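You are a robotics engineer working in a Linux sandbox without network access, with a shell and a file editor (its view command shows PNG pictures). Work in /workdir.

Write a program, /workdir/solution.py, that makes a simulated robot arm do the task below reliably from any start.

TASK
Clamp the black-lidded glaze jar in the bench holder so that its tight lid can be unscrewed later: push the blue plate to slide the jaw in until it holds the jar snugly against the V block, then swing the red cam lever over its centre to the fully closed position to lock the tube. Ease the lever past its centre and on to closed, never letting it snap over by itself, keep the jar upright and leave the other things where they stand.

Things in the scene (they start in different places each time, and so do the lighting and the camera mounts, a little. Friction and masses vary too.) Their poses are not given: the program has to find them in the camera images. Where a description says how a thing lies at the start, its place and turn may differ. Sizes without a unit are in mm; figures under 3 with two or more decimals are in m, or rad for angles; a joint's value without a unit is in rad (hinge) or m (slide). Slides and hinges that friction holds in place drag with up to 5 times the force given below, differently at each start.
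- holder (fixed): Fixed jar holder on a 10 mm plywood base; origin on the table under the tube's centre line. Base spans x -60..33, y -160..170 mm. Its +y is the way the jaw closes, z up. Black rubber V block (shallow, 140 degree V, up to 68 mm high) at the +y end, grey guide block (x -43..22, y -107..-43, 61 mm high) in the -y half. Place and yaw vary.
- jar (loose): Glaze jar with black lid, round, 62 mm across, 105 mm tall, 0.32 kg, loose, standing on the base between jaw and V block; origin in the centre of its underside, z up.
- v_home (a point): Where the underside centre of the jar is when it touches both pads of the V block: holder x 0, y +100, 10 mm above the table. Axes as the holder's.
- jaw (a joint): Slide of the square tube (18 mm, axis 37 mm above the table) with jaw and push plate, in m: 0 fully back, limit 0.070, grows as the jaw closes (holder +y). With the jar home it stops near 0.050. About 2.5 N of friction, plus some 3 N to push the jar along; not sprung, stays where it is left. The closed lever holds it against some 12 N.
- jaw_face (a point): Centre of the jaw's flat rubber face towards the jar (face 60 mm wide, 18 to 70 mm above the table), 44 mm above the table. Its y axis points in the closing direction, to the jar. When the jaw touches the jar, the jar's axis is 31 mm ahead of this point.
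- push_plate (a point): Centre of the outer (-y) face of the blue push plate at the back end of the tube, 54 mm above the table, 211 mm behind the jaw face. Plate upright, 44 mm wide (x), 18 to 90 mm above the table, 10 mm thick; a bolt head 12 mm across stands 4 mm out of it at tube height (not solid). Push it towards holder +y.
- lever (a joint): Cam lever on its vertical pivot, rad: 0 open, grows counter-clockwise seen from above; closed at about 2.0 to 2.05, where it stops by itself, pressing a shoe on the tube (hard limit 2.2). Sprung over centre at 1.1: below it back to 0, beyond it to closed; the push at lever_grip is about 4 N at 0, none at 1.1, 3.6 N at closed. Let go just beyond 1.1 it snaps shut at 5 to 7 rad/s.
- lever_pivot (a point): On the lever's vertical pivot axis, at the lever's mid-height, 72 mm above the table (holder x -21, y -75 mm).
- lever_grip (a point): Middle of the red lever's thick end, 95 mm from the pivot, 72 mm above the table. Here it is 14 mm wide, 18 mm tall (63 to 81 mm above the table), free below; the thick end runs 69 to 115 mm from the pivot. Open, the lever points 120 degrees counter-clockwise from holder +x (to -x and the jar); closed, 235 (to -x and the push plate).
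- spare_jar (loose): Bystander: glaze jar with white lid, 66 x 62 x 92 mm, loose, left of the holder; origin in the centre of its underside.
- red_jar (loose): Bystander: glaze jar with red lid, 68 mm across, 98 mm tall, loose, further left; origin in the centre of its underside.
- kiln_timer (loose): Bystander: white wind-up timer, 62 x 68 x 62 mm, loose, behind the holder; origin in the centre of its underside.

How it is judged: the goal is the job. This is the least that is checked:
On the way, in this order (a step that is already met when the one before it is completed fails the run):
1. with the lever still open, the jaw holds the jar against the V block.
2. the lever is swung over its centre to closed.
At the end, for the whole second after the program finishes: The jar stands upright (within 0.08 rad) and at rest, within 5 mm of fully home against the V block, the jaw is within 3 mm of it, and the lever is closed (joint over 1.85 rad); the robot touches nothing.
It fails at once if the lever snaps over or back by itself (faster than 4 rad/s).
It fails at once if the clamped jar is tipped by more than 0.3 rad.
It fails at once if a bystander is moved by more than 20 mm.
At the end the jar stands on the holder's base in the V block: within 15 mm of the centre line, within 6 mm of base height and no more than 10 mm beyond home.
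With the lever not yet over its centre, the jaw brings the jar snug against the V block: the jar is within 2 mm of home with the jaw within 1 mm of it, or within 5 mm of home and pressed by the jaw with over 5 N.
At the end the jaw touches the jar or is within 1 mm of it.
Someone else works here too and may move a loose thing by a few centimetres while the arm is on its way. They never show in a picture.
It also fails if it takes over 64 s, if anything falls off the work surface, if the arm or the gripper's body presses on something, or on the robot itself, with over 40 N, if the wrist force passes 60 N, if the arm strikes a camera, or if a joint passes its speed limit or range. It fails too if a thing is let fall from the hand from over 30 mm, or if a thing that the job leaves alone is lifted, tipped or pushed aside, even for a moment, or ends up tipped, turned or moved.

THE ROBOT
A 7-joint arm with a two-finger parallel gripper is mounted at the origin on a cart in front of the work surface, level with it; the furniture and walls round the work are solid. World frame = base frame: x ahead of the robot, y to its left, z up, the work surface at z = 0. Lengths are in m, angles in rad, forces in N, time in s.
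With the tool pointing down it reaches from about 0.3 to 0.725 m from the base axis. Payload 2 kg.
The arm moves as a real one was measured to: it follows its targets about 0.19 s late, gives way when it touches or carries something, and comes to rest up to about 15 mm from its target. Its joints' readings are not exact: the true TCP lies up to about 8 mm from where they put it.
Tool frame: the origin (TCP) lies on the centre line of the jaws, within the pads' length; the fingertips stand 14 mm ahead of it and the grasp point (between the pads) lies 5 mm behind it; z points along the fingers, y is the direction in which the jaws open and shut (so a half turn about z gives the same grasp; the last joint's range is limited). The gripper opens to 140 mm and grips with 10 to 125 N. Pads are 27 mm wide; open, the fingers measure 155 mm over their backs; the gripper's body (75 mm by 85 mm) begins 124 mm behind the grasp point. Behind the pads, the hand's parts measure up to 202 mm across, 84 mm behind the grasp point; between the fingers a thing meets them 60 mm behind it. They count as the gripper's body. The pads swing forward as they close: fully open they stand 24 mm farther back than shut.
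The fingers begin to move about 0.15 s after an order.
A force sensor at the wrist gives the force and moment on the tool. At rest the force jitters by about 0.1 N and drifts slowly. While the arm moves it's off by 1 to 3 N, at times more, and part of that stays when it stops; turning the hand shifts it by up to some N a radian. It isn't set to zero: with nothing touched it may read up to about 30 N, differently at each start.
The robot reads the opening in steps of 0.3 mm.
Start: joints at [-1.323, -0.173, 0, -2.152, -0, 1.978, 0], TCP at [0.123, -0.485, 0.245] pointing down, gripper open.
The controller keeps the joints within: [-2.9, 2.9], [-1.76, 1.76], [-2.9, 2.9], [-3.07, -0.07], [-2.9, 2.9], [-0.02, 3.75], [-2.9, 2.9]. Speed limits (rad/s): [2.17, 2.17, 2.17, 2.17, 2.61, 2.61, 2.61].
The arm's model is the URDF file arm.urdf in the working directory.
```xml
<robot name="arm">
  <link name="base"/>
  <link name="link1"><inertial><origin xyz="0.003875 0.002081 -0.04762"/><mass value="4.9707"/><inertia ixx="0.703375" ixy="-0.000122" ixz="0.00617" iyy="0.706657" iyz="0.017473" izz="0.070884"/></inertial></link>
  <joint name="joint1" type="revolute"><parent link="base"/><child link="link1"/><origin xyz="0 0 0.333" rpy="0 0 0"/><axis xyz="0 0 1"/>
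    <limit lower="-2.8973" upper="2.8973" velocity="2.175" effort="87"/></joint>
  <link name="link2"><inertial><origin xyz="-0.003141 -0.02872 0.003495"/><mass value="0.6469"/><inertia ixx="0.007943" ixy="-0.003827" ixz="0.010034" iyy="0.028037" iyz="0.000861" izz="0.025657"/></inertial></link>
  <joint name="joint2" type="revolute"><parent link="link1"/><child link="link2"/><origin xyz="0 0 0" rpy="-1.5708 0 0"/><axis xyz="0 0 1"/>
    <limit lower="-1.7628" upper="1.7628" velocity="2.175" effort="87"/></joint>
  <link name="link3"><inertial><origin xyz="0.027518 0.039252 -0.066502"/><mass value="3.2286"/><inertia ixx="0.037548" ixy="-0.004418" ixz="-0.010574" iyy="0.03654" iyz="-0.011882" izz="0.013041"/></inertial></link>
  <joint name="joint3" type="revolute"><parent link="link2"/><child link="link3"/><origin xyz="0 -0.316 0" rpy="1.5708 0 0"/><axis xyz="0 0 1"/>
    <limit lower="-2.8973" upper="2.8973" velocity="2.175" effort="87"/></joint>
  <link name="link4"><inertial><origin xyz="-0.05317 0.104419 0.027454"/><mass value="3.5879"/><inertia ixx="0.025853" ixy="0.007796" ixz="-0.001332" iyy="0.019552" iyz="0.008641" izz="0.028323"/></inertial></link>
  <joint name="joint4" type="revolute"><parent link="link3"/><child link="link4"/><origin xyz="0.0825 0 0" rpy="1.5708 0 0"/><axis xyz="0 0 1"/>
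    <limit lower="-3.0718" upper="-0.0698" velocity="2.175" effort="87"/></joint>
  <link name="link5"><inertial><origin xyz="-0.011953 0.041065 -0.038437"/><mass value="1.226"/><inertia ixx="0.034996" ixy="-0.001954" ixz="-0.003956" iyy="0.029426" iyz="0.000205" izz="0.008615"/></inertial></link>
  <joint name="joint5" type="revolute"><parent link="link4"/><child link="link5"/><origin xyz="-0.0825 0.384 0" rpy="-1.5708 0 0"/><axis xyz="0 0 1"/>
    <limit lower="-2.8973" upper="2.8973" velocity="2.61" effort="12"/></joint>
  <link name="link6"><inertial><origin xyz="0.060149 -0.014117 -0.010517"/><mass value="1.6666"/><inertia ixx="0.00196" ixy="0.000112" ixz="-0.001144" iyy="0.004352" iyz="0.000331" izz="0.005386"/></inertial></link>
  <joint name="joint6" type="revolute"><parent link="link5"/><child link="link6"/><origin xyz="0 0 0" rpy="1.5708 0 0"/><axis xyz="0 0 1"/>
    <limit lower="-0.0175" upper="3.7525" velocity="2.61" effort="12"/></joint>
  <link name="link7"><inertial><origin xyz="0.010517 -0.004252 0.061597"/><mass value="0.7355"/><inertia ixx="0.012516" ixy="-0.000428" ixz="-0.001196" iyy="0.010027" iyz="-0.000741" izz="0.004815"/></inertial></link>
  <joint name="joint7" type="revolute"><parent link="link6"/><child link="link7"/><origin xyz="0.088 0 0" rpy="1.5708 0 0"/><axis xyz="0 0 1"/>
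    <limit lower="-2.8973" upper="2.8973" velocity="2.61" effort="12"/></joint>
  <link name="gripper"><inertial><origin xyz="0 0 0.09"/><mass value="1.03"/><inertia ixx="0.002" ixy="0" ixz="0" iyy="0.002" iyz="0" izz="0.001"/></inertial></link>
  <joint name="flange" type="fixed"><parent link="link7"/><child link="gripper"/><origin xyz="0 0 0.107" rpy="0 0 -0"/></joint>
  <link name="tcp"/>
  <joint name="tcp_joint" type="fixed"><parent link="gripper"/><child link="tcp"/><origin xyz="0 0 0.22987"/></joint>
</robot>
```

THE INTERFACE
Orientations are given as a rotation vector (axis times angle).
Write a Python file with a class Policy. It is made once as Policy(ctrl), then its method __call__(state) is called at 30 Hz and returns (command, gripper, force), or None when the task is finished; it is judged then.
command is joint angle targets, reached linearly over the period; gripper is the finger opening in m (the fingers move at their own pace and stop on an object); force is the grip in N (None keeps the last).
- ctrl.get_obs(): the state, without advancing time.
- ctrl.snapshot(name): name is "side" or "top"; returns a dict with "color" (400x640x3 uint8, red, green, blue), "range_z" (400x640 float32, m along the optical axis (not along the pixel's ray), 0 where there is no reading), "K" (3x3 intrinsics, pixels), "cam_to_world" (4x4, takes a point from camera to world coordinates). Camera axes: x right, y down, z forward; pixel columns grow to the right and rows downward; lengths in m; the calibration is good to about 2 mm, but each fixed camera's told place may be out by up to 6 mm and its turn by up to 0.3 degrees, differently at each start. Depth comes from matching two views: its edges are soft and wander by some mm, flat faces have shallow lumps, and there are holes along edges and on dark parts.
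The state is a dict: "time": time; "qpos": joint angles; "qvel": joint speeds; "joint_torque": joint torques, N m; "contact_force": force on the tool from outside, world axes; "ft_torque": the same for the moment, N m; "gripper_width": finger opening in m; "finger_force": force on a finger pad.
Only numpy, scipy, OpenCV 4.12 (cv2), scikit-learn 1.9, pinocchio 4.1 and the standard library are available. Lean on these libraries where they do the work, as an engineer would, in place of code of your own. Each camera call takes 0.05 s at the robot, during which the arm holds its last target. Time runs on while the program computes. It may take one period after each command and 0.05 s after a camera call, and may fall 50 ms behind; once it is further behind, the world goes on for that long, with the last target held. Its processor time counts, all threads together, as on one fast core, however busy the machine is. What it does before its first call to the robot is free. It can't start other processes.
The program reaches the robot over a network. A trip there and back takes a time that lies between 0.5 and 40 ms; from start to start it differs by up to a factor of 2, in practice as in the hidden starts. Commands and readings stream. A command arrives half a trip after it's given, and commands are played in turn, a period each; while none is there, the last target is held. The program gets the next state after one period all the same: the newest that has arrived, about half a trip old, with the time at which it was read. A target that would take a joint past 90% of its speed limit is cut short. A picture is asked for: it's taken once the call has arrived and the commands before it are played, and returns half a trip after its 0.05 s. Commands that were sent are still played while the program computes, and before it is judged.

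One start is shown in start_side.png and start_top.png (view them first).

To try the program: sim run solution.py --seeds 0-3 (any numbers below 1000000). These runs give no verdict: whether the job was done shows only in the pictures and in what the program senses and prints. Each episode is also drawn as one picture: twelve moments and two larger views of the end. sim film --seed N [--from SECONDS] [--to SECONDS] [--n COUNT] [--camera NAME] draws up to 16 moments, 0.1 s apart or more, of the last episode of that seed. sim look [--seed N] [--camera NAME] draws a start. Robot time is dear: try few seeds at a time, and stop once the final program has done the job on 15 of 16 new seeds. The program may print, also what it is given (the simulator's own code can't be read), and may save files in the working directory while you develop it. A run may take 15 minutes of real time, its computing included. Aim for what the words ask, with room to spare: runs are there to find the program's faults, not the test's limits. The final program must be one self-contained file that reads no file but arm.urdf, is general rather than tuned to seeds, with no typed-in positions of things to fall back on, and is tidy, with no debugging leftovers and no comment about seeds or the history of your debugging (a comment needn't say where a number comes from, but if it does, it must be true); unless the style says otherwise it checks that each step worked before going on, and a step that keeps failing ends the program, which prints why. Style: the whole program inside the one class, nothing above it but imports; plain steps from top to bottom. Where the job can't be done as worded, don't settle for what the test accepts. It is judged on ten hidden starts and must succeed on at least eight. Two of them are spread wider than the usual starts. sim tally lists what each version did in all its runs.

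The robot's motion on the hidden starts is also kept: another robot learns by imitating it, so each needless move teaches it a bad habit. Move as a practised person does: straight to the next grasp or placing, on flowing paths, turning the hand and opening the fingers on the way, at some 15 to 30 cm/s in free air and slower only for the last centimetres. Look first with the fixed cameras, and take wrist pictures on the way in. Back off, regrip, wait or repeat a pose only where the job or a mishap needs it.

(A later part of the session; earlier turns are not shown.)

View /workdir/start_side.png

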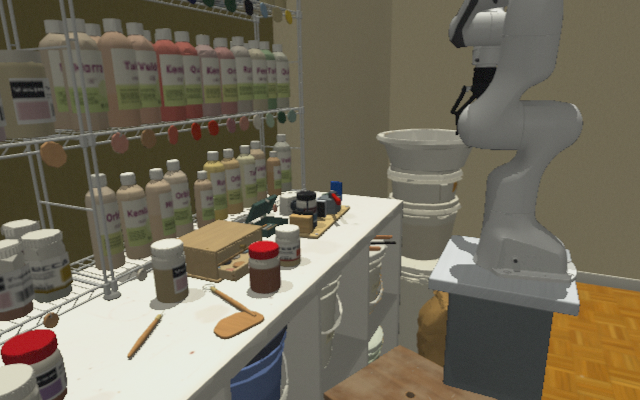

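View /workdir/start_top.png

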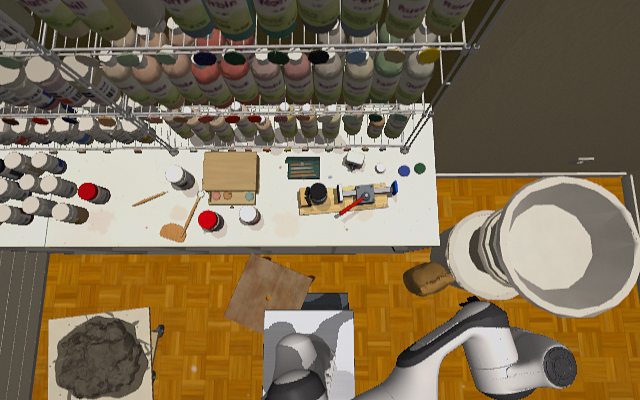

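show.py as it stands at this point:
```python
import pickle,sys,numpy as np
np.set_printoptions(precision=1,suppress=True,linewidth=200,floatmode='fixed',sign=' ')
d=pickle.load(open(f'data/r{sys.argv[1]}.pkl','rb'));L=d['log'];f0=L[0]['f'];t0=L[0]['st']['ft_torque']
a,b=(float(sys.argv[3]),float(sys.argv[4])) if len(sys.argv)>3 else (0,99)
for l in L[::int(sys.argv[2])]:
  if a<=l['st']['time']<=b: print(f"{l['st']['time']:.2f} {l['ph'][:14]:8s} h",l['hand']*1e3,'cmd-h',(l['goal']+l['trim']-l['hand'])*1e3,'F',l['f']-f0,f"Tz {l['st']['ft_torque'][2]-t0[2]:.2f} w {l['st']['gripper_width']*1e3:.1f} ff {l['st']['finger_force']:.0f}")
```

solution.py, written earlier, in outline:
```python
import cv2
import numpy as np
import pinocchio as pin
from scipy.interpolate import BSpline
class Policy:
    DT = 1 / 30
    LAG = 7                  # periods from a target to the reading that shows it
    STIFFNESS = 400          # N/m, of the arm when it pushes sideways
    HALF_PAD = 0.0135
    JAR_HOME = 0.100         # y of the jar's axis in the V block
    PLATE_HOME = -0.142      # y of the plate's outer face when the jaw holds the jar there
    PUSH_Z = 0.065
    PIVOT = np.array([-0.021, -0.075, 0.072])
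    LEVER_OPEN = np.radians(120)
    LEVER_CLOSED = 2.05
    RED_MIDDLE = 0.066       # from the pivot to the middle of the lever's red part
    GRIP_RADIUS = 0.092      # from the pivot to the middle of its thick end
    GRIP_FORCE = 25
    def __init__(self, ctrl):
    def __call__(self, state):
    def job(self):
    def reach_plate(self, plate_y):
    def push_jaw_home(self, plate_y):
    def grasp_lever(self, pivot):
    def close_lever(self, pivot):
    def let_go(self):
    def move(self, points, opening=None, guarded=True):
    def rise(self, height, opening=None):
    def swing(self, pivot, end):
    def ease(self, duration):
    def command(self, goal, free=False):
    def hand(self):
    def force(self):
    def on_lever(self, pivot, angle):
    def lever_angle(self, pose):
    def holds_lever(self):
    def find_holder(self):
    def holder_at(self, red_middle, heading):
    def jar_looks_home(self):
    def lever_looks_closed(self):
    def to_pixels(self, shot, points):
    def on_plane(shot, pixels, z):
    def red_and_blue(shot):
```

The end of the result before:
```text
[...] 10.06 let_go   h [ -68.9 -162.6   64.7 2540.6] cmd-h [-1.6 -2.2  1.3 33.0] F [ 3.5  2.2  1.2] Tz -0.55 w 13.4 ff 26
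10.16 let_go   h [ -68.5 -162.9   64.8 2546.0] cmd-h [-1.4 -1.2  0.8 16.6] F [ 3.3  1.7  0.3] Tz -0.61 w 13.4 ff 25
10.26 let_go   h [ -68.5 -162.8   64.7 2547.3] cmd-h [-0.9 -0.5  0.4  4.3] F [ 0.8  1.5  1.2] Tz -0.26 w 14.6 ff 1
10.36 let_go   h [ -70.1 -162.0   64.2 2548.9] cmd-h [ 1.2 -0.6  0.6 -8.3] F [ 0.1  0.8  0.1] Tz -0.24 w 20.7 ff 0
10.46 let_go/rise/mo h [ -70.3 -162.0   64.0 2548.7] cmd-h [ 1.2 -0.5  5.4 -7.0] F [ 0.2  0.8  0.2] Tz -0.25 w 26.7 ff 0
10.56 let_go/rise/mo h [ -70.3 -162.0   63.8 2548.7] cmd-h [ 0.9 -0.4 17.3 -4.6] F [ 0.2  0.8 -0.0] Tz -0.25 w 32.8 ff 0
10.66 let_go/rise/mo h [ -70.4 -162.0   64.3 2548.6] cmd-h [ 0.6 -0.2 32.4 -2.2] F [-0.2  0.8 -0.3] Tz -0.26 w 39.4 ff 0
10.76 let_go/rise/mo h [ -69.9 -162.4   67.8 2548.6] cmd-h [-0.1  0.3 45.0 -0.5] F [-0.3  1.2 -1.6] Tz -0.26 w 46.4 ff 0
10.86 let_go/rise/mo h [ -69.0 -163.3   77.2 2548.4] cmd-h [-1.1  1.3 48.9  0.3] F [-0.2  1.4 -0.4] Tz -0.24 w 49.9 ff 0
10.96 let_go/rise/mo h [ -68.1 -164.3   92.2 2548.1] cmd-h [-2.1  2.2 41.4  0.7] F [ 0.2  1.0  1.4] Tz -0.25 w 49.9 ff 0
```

```bash
cd /workdir; python show.py 298827 3 2.4 14; python - <<'E'
import pickle,numpy as np,pinocchio as pin
from solution import Policy
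p=Policy(None)
for k in (297305,283577):
  d=pickle.load(open(f'data/r{k}.pkl','rb'));H=pin.SE3(d['H']);f0=d['log'][0]['f']
  for l in d['log'][::2]:
    if 4.2<l['st']['time']<5.7:
        pin.framesForwardKinematics(p.model,p.data,l['st']['qpos']);T=H.actInv(p.data.oMf[p.tcp])
        print(k,round(l['st']['time'],2),'tip %.2f top %.2f F %.1f'%(T.act(np.array([0,0,.014]))[1]*1e3,T.act(np.array([0,0,-.03]))[1]*1e3,(l['f']-f0)[1]))
E
```

View /workdir/pics/film_13_3.png

```text
2.47 reach_plate/mo h [  -7.2 -222.8   83.4   11.7] cmd-h [ 14.3  -4.8 -18.3 -19.7] F [ 0.4  0.1 -0.5] Tz 0.01 w 0.0 ff 0
2.57 push_jaw_home h [  -2.9 -221.1   72.0    9.5] cmd-h [  9.0  -4.2  -7.4 -16.8] F [-0.3  0.0 -1.0] Tz -0.00 w 0.0 ff 0
2.67 push_jaw_home h [  -1.7 -220.8   64.1    7.9] cmd-h [  6.4   1.2   0.6 -13.6] F [ 0.5  0.3 -2.4] Tz 0.00 w 0.0 ff 0
2.77 push_jaw_home h [  -1.7 -220.7   60.7    7.1] cmd-h [  5.3   7.5   4.0 -11.6] F [-0.2 -0.5 -1.2] Tz 0.00 w 0.0 ff 0
2.87 push_jaw_home h [  -0.7 -219.8   60.7    7.0] cmd-h [  3.6  12.7   4.1 -10.5] F [ 0.1 -0.8 -0.5] Tz 0.01 w 0.0 ff 0
2.97 push_jaw_home h [   1.2 -217.0   60.5    7.9] cmd-h [  1.0  15.5   4.3 -10.6] F [ 0.3 -0.8 -0.8] Tz 0.01 w 0.0 ff 0
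3.07 push_jaw_home h [   3.1 -212.3   59.7    9.3] cmd-h [ -1.3  16.2   5.2 -11.4] F [-0.5 -0.8  0.0] Tz 0.01 w 0.0 ff 0
3.17 push_jaw_home h [   4.0 -206.5   58.7   10.7] cmd-h [ -2.6  15.1   6.2 -12.4] F [-0.0 -0.0 -0.6] Tz 0.01 w 0.0 ff 0
3.27 push_jaw_home h [   4.1 -200.7   58.2   11.8] cmd-h [ -3.1  14.5   6.7 -13.1] F [ 0.0 -0.2 -0.7] Tz -0.00 w 0.0 ff 0
3.37 push_jaw_home h [   4.1 -195.9   58.3   12.3] cmd-h [ -3.3  16.8   6.7 -13.3] F [-1.0 -3.2 -2.4] Tz 0.10 w -0.0 ff 1
3.47 push_jaw_home h [   3.9 -194.8   58.3   10.4] cmd-h [ -3.3  23.7   6.7 -11.1] F [-0.1 -4.2 -2.1] Tz 0.00 w -0.0 ff 2
3.57 push_jaw_home h [   3.9 -193.2   58.3    8.3] cmd-h [-3.4 28.6  6.7 -8.9] F [-0.6 -4.6 -1.2] Tz -0.00 w 0.0 ff 2
3.67 push_jaw_home h [   4.0 -188.2   58.3    7.4] cmd-h [-3.6 29.4  6.7 -7.9] F [-0.3 -5.1 -1.3] Tz 0.01 w 0.0 ff 2
3.77 push_jaw_home h [   4.1 -181.0   58.3    7.8] cmd-h [-3.8 26.7  6.7 -8.2] F [ 0.2 -4.3 -1.0] Tz -0.00 w 0.0 ff 2
3.87 push_jaw_home h [   4.2 -173.7   58.2    8.5] cmd-h [-3.9 23.5  6.7 -8.8] F [-0.3 -3.8 -2.1] Tz 0.01 w 0.0 ff 2
3.97 push_jaw_home h [   4.2 -167.5   58.2    9.0] cmd-h [-4.1 22.3  6.8 -9.3] F [ 0.2 -4.0 -1.6] Tz -0.01 w 0.0 ff 2
4.07 push_jaw_home h [   4.3 -162.7   58.2    9.1] cmd-h [-4.2 23.8  6.8 -9.3] F [ 0.2 -5.3 -1.9] Tz 0.02 w 0.0 ff 2
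4.17 push_jaw_home h [   4.3 -158.9   58.2    8.5] cmd-h [-4.2 25.2  6.8 -8.6] F [ 0.6 -4.9 -2.1] Tz -0.00 w 0.0 ff 2
4.27 push_jaw_home h [   4.4 -154.6   58.2    7.8] cmd-h [-4.3 26.1  6.8 -7.9] F [ 1.1 -5.1 -2.3] Tz 0.00 w 0.0 ff 2
4.37 push_jaw_home h [   4.4 -153.8   58.3    7.3] cmd-h [-4.4 34.8  6.7 -7.4] F [ 0.3 -9.0 -3.4] Tz -0.01 w 0.0 ff 4
4.47 push_jaw_home h [   4.5 -153.5   58.4    5.4] cmd-h [-4.4 42.7  6.6 -5.5] F [  0.1 -11.3  -3.0] Tz -0.03 w 0.0 ff 6
4.57 push_jaw_home h [   4.6 -153.3   58.5    3.4] cmd-h [-4.5 52.2  6.5 -3.5] F [  0.2 -14.8  -3.6] Tz -0.02 w 0.0 ff 7
4.67 push_jaw_home h [   4.7 -153.3   58.7    1.7] cmd-h [-4.7 61.8  6.3 -1.7] F [  0.3 -17.9  -4.2] Tz -0.01 w 0.0 ff 9
4.77 push_jaw_home h [   4.9 -153.2   58.8    0.0] cmd-h [-4.8 72.0  6.2 -0.1] F [ -0.3 -21.6  -5.1] Tz -0.04 w 0.0 ff 11
4.87 push_jaw_home h [   5.0 -153.2   59.0   -1.7] cmd-h [-5.0 82.1  6.0  1.7] F [ -0.1 -25.0  -5.6] Tz -0.05 w 0.0 ff 13
4.97 push_jaw_home h [   5.2 -153.2   59.2   -3.7] cmd-h [-5.1 76.8  5.8  3.7] F [ -0.4 -29.4  -6.6] Tz -0.07 w 0.0 ff 15
5.15 push_jaw_home h [   5.4 -153.4   59.5   -7.7] cmd-h [-5.3 38.6  5.5  7.7] F [  0.3 -34.3  -7.5] Tz -0.13 w 0.0 ff 17
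5.25 push_jaw_home h [   5.0 -154.4   59.6   -9.4] cmd-h [-5.0  1.2  5.4  9.4] F [  4.8 -20.4  -7.4] Tz -0.04 w -0.0 ff 10
5.35 grasp_lever/mo h [   4.8 -155.3   59.6  -13.6] cmd-h [-6.3  7.4  8.7 17.6] F [ 5.3 -6.8 -5.6] Tz 0.01 w -0.0 ff 4
5.45 grasp_lever/mo h [   1.5 -155.1   60.4  -12.8] cmd-h [-4.2  0.3 14.9 22.3] F [ 1.3 -1.6 -0.6] Tz 0.01 w -0.0 ff 0
5.55 grasp_lever/mo h [  -2.7 -155.1   61.9   -9.9] cmd-h [-2.1 -8.9 25.4 29.9] F [ 0.3 -0.3 -1.2] Tz 0.01 w 6.0 ff 0
5.65 grasp_lever/mo h [  -4.7 -157.6   64.8   -3.9] cmd-h [ -4.8 -11.8  40.1  44.8] F [ 0.3  0.6 -0.6] Tz 0.01 w 13.0 ff 0
5.75 grasp_lever/mo h [  -6.1 -163.6   71.8    5.6] cmd-h [-11.4  -4.7  54.0  67.2] F [ 0.7  0.5 -0.9] Tz -0.00 w 20.0 ff 0
5.85 grasp_lever/mo h [  -8.5 -171.1   84.3   21.1] cmd-h [-18.2  18.2  58.2 108.4] F [-0.0 -0.6 -1.3] Tz 0.00 w 27.0 ff 0
5.95 grasp_lever/mo h [ -13.0 -175.8  102.0   46.4] cmd-h [-22.7  47.3  50.0 150.1] F [ 0.7 -1.6 -0.7] Tz -0.01 w 34.0 ff 0
6.05 grasp_lever/mo h [ -17.8 -172.1  122.4   88.6] cmd-h [-26.9  72.9  34.2 177.9] F [-0.8 -2.9  1.2] Tz -0.01 w 41.0 ff 0
6.15 grasp_lever/mo h [ -21.9 -156.7  139.9  145.1] cmd-h [-32.1  90.1  18.3 189.7] F [-0.7 -3.1  0.6] Tz 0.01 w 48.0 ff 0
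6.25 grasp_lever/mo h [ -27.0 -130.0  150.6  211.0] cmd-h [-36.2  91.4   6.0 191.1] F [-0.6 -0.1  1.1] Tz 0.02 w 55.0 ff 0
6.35 grasp_lever/mo h [-33.8 -95.8 154.8 281.2] cmd-h [-35.5  83.9  -2.8 185.7] F [ 0.1  1.7 -0.4] Tz 0.01 w 62.0 ff 0
6.45 grasp_lever/mo h [-44.0 -60.1 154.7 351.8] cmd-h [-30.2  71.1 -13.7 170.8] F [ 0.8 -0.2 -0.2] Tz 0.02 w 69.0 ff 0
6.55 grasp_lever/ri h [-55.3 -28.3 151.8 418.7] cmd-h [-15.8  33.7  -8.5  91.7] F [-0.9  1.3 -0.3] Tz -0.00 w 70.0 ff 0
6.65 grasp_lever/ri h [-64.1  -3.1 145.8 473.2] cmd-h [-2.2 -2.6  4.1  9.6] F [-0.1  4.0 -1.4] Tz 0.01 w 70.0 ff 0
6.75 grasp_lever/ri h [-70.1   7.8 141.4 492.6] cmd-h [  9.3 -27.3  18.0 -45.1] F [-0.4  3.3 -1.2] Tz 0.01 w 70.0 ff 0
6.85 grasp_lever/ri h [-70.7   3.7 142.6 483.7] cmd-h [ 15.3 -36.7  28.2 -71.1] F [-0.7  1.5 -1.7] Tz 0.01 w 70.0 ff 0
6.95 grasp_lever/ri h [-67.3  -9.2 148.7 458.9] cmd-h [ 15.8 -33.7  34.0 -72.2] F [-0.3  1.0 -1.8] Tz 0.02 w 70.0 ff 0
7.05 grasp_lever/ri h [-63.0 -25.5 159.5 429.0] cmd-h [ 13.3 -21.5  32.5 -52.2] F [ 0.7 -0.3 -0.7] Tz 0.00 w 70.0 ff 0
7.15 grasp_lever/mo h [-59.4 -39.7 172.5 403.4] cmd-h [ 11.0  -7.7  22.1 -27.7] F [ 1.2 -0.9 -1.7] Tz 0.01 w 70.0 ff 0
7.25 grasp_lever/mo h [-56.3 -48.7 184.2 388.4] cmd-h [ 8.7  6.3  8.0 -1.8] F [ 0.1 -1.1  0.4] Tz -0.00 w 70.0 ff 0
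7.35 grasp_lever/mo h [-53.6 -51.6 191.3 384.4] cmd-h [ 3.8 20.5 -6.4 28.5] F [-0.2 -0.6  0.7] Tz -0.00 w 71.5 ff 0
7.45 grasp_lever/mo h [-52.0 -50.4 192.5 387.2] cmd-h [ -2.2  34.2 -19.6  62.3] F [-1.2 -0.5  0.0] Tz -0.01 w 78.5 ff 0
7.55 grasp_lever/mo h [-52.0 -44.0 188.8 399.3] cmd-h [ -7.9  44.1 -32.6  92.3] F [ 0.6 -1.8 -0.2] Tz -0.02 w 85.5 ff 0
7.65 grasp_lever/mo h [-54.7 -31.1 180.1 423.1] cmd-h [ -9.9  43.0 -45.6 101.8] F [-0.6 -1.2  1.0] Tz 0.00 w 90.0 ff 0
7.75 grasp_lever/mo h [-57.5 -14.6 165.9 458.1] cmd-h [ -8.8  27.8 -55.1  73.5] F [-0.2 -0.0  0.4] Tz 0.01 w 90.0 ff 0
7.85 grasp_lever/mo h [-61.5   1.2 146.9 491.8] cmd-h [ -6.4  11.8 -57.0  39.8] F [-0.8 -0.7  0.8] Tz 0.01 w 90.0 ff 0
7.95 grasp_lever/mo h [-66.0  10.5 125.1 510.9] cmd-h [ -2.4   0.8 -51.6  20.7] F [-0.6  1.6  0.7] Tz 0.01 w 90.0 ff 0
8.05 grasp_lever/mo h [-70.4  13.0 103.1 518.1] cmd-h [  3.0  -4.4 -39.4  13.5] F [-0.3 -0.6 -0.5] Tz -0.00 w 90.0 ff 0
8.15 grasp_lever h [-73.2  13.2  83.6 521.4] cmd-h [  7.5  -6.9 -21.7   9.3] F [-0.5  0.0 -0.8] Tz 0.03 w 90.0 ff 0
8.25 grasp_lever h [-74.1  11.9  69.2 522.6] cmd-h [10.2 -7.2 -6.4  7.0] F [-1.1  0.7 -1.6] Tz -0.01 w 90.0 ff 0
8.35 grasp_lever h [-73.7   9.7  61.3 522.1] cmd-h [11.2 -5.5  3.4  6.5] F [ 0.4 -0.3 -1.1] Tz 0.01 w 87.8 ff 0
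8.45 grasp_lever h [-73.5   7.7  58.8 520.8] cmd-h [12.0 -3.3  8.2  7.4] F [-0.4 -0.4 -1.2] Tz -0.01 w 74.7 ff 0
8.55 grasp_lever h [-71.7   6.3  60.0 519.8] cmd-h [10.7 -1.2  8.7  8.5] F [-0.1 -0.3 -0.8] Tz -0.00 w 62.0 ff 0
8.65 grasp_lever h [-68.5   5.3  62.2 519.6] cmd-h [ 7.0  0.5  7.3  8.8] F [ 0.2  0.2 -0.1] Tz 0.01 w 49.0 ff 0
8.75 grasp_lever h [-66.1   4.6  63.9 519.6] cmd-h [ 3.4  1.9  5.4  8.5] F [-0.2  0.2 -0.4] Tz 0.00 w 35.9 ff 0
8.85 grasp_lever h [-65.2   4.4  64.5 519.6] cmd-h [ 1.5  2.2  4.1  7.5] F [-0.0 -0.1 -0.3] Tz 0.01 w 22.9 ff 0
8.95 close_lever/sw h [-63.7   5.5  64.9 520.5] cmd-h [-0.8  1.1  3.1  7.2] F [ 5.6 -0.3 -7.4] Tz -0.08 w 13.0 ff 24
9.05 close_lever/sw h [-63.5   5.5  64.7 520.7] cmd-h [-3.1  0.2  2.8 25.5] F [ 2.2  0.6 -1.8] Tz -0.19 w 13.0 ff 25
9.15 close_lever/sw h [-63.5   5.5  64.7 520.7] cmd-h [-6.7 -1.7  2.5 65.3] F [ 2.1  0.3 -1.6] Tz -0.19 w 13.0 ff 25
9.25 close_lever/sw h [-63.6   5.4  64.7 526.3] cmd-h [-11.4  -4.7   2.3 118.6] F [-0.7  0.7  1.2] Tz -0.43 w 13.0 ff 25
9.35 close_lever/sw h [-65.0   4.6  64.7 547.6] cmd-h [-15.7  -8.2   2.1 173.2] F [-2.3  1.2  3.1] Tz -0.55 w 13.4 ff 26
9.45 close_lever/sw h [-68.5   2.3  64.6 591.4] cmd-h [-18.4 -11.7   1.9 220.1] F [-2.2  1.0  3.5] Tz -0.48 w 13.4 ff 26
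9.55 close_lever/sw h [-73.4  -1.2  64.6 655.9] cmd-h [-19.9 -15.4   1.8 259.0] F [-1.4  1.1  3.3] Tz -0.45 w 13.0 ff 26
9.65 close_lever/sw h [-79.3  -6.1  64.6 737.3] cmd-h [-20.1 -19.2   1.7 291.7] F [-1.6  1.7  2.3] Tz -0.39 w 13.0 ff 26
9.75 close_lever/sw h [-85.6 -12.4  64.7 833.3] cmd-h [-19.0 -22.9   1.6 318.2] F [ 0.3  2.2  1.9] Tz -0.33 w 13.0 ff 25
9.85 close_lever/sw h [-92.0 -20.2  64.7 941.6] cmd-h [-16.9 -26.2   1.5 338.7] F [ 0.1  1.0  1.5] Tz -0.28 w 13.0 ff 25
9.95 close_lever/sw h [ -97.9  -29.4   64.7 1059.9] cmd-h [-13.8 -29.0   1.5 353.6] F [ 0.5  1.6  0.7] Tz -0.21 w 13.0 ff 25
10.05 close_lever/sw h [-102.9  -39.8   64.7 1185.8] cmd-h [ -9.9 -30.9   1.5 363.0] F [ 0.8  2.6 -0.6] Tz -0.18 w 13.0 ff 25
10.15 close_lever/sw h [-106.7  -51.3   64.8 1317.1] cmd-h [ -5.6 -31.9   1.3 367.0] F [ 3.0  0.8 -5.3] Tz -0.15 w 13.0 ff 25
10.25 close_lever/sw h [-109.0  -63.2   64.7 1450.8] cmd-h [ -1.1 -32.0   1.4 366.4] F [ 5.8 -1.1 -5.2] Tz -0.17 w 13.0 ff 25
10.35 close_lever/sw h [-109.6  -75.3   64.7 1584.5] cmd-h [  3.1 -31.2   1.3 361.6] F [ 5.4 -0.8 -6.1] Tz -0.22 w 13.0 ff 25
10.45 close_lever/sw h [-108.7  -87.3   64.8 1716.7] cmd-h [  6.9 -29.4   1.3 352.0] F [ 3.9 -1.1 -5.5] Tz -0.23 w 13.0 ff 25
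10.55 close_lever/sw h [-106.1  -99.1   64.8 1847.6] cmd-h [  9.9 -26.5   1.2 335.3] F [ 4.0 -0.3 -3.3] Tz -0.16 w 13.0 ff 25
10.65 close_lever/sw h [-102.2 -110.1   64.8 1974.3] cmd-h [ 11.8 -23.0   1.2 312.3] F [ 2.0 -0.7 -4.5] Tz -0.12 w 13.0 ff 25
10.75 close_lever/sw h [ -97.4 -119.8   64.9 2093.9] cmd-h [ 12.7 -19.4   1.1 283.6] F [ 4.1 -0.3 -3.9] Tz -0.13 w 13.0 ff 25
10.85 close_lever/sw h [ -91.9 -128.2   65.0 2203.5] cmd-h [ 12.5 -15.6   1.0 250.2] F [ 4.2 -0.5 -3.3] Tz -0.11 w 13.0 ff 25
10.95 close_lever/sw h [ -86.2 -135.2   65.0 2302.0] cmd-h [ 11.2 -11.9   1.0 210.9] F [ 3.3 -1.2 -2.6] Tz -0.08 w 13.0 ff 25
11.05 close_lever/sw h [ -80.7 -140.9   65.1 2387.5] cmd-h [  8.7  -8.4   1.0 165.7] F [ 2.4 -1.2 -1.4] Tz -0.04 w 13.0 ff 25
11.15 close_lever/sw h [ -76.2 -145.0   65.2 2456.6] cmd-h [  5.6  -5.3   0.8 115.7] F [ 2.1 -1.6 -1.3] Tz -0.18 w 13.0 ff 25
11.25 close_lever/sw h [ -73.1 -147.5   65.2 2504.2] cmd-h [ 2.6 -2.8  0.8 69.4] F [ 1.2 -0.0 -0.7] Tz -0.32 w 13.0 ff 25
11.35 close_lever/sw h [ -71.2 -148.9   65.3 2531.2] cmd-h [ 0.8 -1.4  0.7 42.4] F [ 1.0 -0.2  0.2] Tz -0.41 w 13.0 ff 25
11.45 let_go   h [ -70.5 -149.5   65.3 2542.2] cmd-h [ 0.0 -0.8  0.7 31.4] F [ 0.5 -0.2 -0.2] Tz -0.46 w 13.0 ff 25
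11.55 let_go   h [ -70.3 -149.7   65.3 2546.0] cmd-h [-0.2 -0.4  0.5 17.1] F [ 0.7 -0.5 -0.4] Tz -0.48 w 13.0 ff 25
11.65 let_go   h [ -70.3 -149.6   65.3 2547.0] cmd-h [-0.2 -0.1  0.3  5.7] F [-0.3  1.2  0.3] Tz -0.14 w 14.3 ff 1
11.75 let_go   h [ -71.8 -148.8   64.7 2549.4] cmd-h [ 1.2 -0.7  0.6 -7.2] F [-0.5 -0.3 -0.7] Tz -0.11 w 20.4 ff 0
11.85 let_go/rise/mo h [ -71.9 -148.7   64.4 2549.4] cmd-h [ 1.2 -0.6  5.5 -6.2] F [-0.3 -0.3 -0.7] Tz -0.12 w 26.4 ff 0
11.95 let_go/rise/mo h [ -72.0 -148.8   64.3 2549.3] cmd-h [ 0.9 -0.4 17.3 -4.0] F [-0.3 -0.1 -0.9] Tz -0.11 w 32.4 ff 0
12.05 let_go/rise/mo h [ -72.0 -148.9   64.8 2549.1] cmd-h [ 0.6 -0.1 32.5 -1.7] F [-0.7 -0.2 -1.2] Tz -0.10 w 39.1 ff 0
12.15 let_go/rise/mo h [ -71.7 -149.2   68.2 2549.0] cmd-h [-0.0  0.3 45.1 -0.2] F [-0.4 -0.3 -1.3] Tz -0.10 w 46.1 ff 0
12.25 let_go/rise/mo h [ -70.8 -149.9   77.7 2548.7] cmd-h [-1.0  1.1 49.0  0.6] F [-0.5 -0.1 -0.3] Tz -0.11 w 49.9 ff 0
12.35 let_go/rise/mo h [ -69.7 -150.8   92.6 2548.3] cmd-h [-2.1  2.1 41.5  1.1] F [ 0.0 -0.0 -0.7] Tz -0.11 w 49.9 ff 0
297305 4.27 tip -172.39 top -171.49 F -11.6
297305 4.33 tip -169.70 top -168.78 F -11.6
297305 4.4 tip -167.96 top -166.90 F -13.7
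297305 4.47 tip -168.07 top -166.76 F -15.7
297305 4.53 tip -168.15 top -166.64 F -17.1
297305 4.6 tip -168.21 top -166.47 F -19.3
297305 4.67 tip -168.30 top -166.29 F -21.4
297305 4.73 tip -168.41 top -166.09 F -23.4
297305 4.8 tip -168.52 top -165.88 F -25.6
297305 4.87 tip -168.65 top -165.68 F -28.2
297305 5.03 tip -169.09 top -165.34 F -32.6
297305 5.09 tip -169.53 top -165.57 F -29.6
297305 5.16 tip -170.24 top -166.27 F -19.8
297305 5.22 tip -170.74 top -166.88 F -10.9
297305 5.29 tip -170.95 top -167.61 F -2.8
297305 5.36 tip -170.08 top -167.62 F -2.2
297305 5.42 tip -169.53 top -167.72 F -0.1
297305 5.49 tip -169.93 top -168.54 F 0.3
297305 5.56 tip -171.87 top -170.70 F 0.3
297305 5.62 tip -175.46 top -174.40 F 1.2
297305 5.69 tip -180.35 top -179.34 F 0.0
283577 4.27 tip -160.95 top -160.24 F -16.3
283577 4.33 tip -160.99 top -160.13 F -17.5
283577 4.4 tip -160.94 top -159.94 F -19.7
283577 4.47 tip -160.87 top -159.68 F -21.6
283577 4.53 tip -160.84 top -159.43 F -24.3
283577 4.6 tip -160.82 top -159.17 F -26.8
283577 4.74 tip -160.85 top -158.67 F -32.5
283577 4.81 tip -161.05 top -158.65 F -32.1
283577 4.88 tip -161.64 top -159.18 F -22.1
283577 4.94 tip -162.15 top -159.72 F -13.3
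283577 5.01 tip -162.45 top -160.28 F -5.3
283577 5.08 tip -162.54 top -160.88 F -0.8
283577 5.14 tip -162.14 top -160.92 F -0.9
283577 5.21 tip -162.19 top -161.20 F -0.4
283577 5.28 tip -163.36 top -162.49 F 0.5
283577 5.34 tip -166.29 top -165.47 F 0.6
283577 5.41 tip -170.92 top -170.13 F 1.2
283577 5.47 tip -176.26 top -175.49 F -0.8
283577 5.54 tip -180.88 top -180.13 F -1.2
283577 5.61 tip -182.90 top -182.17 F -1.0
283577 5.67 tip -180.54 top -179.83 F -2.6
```

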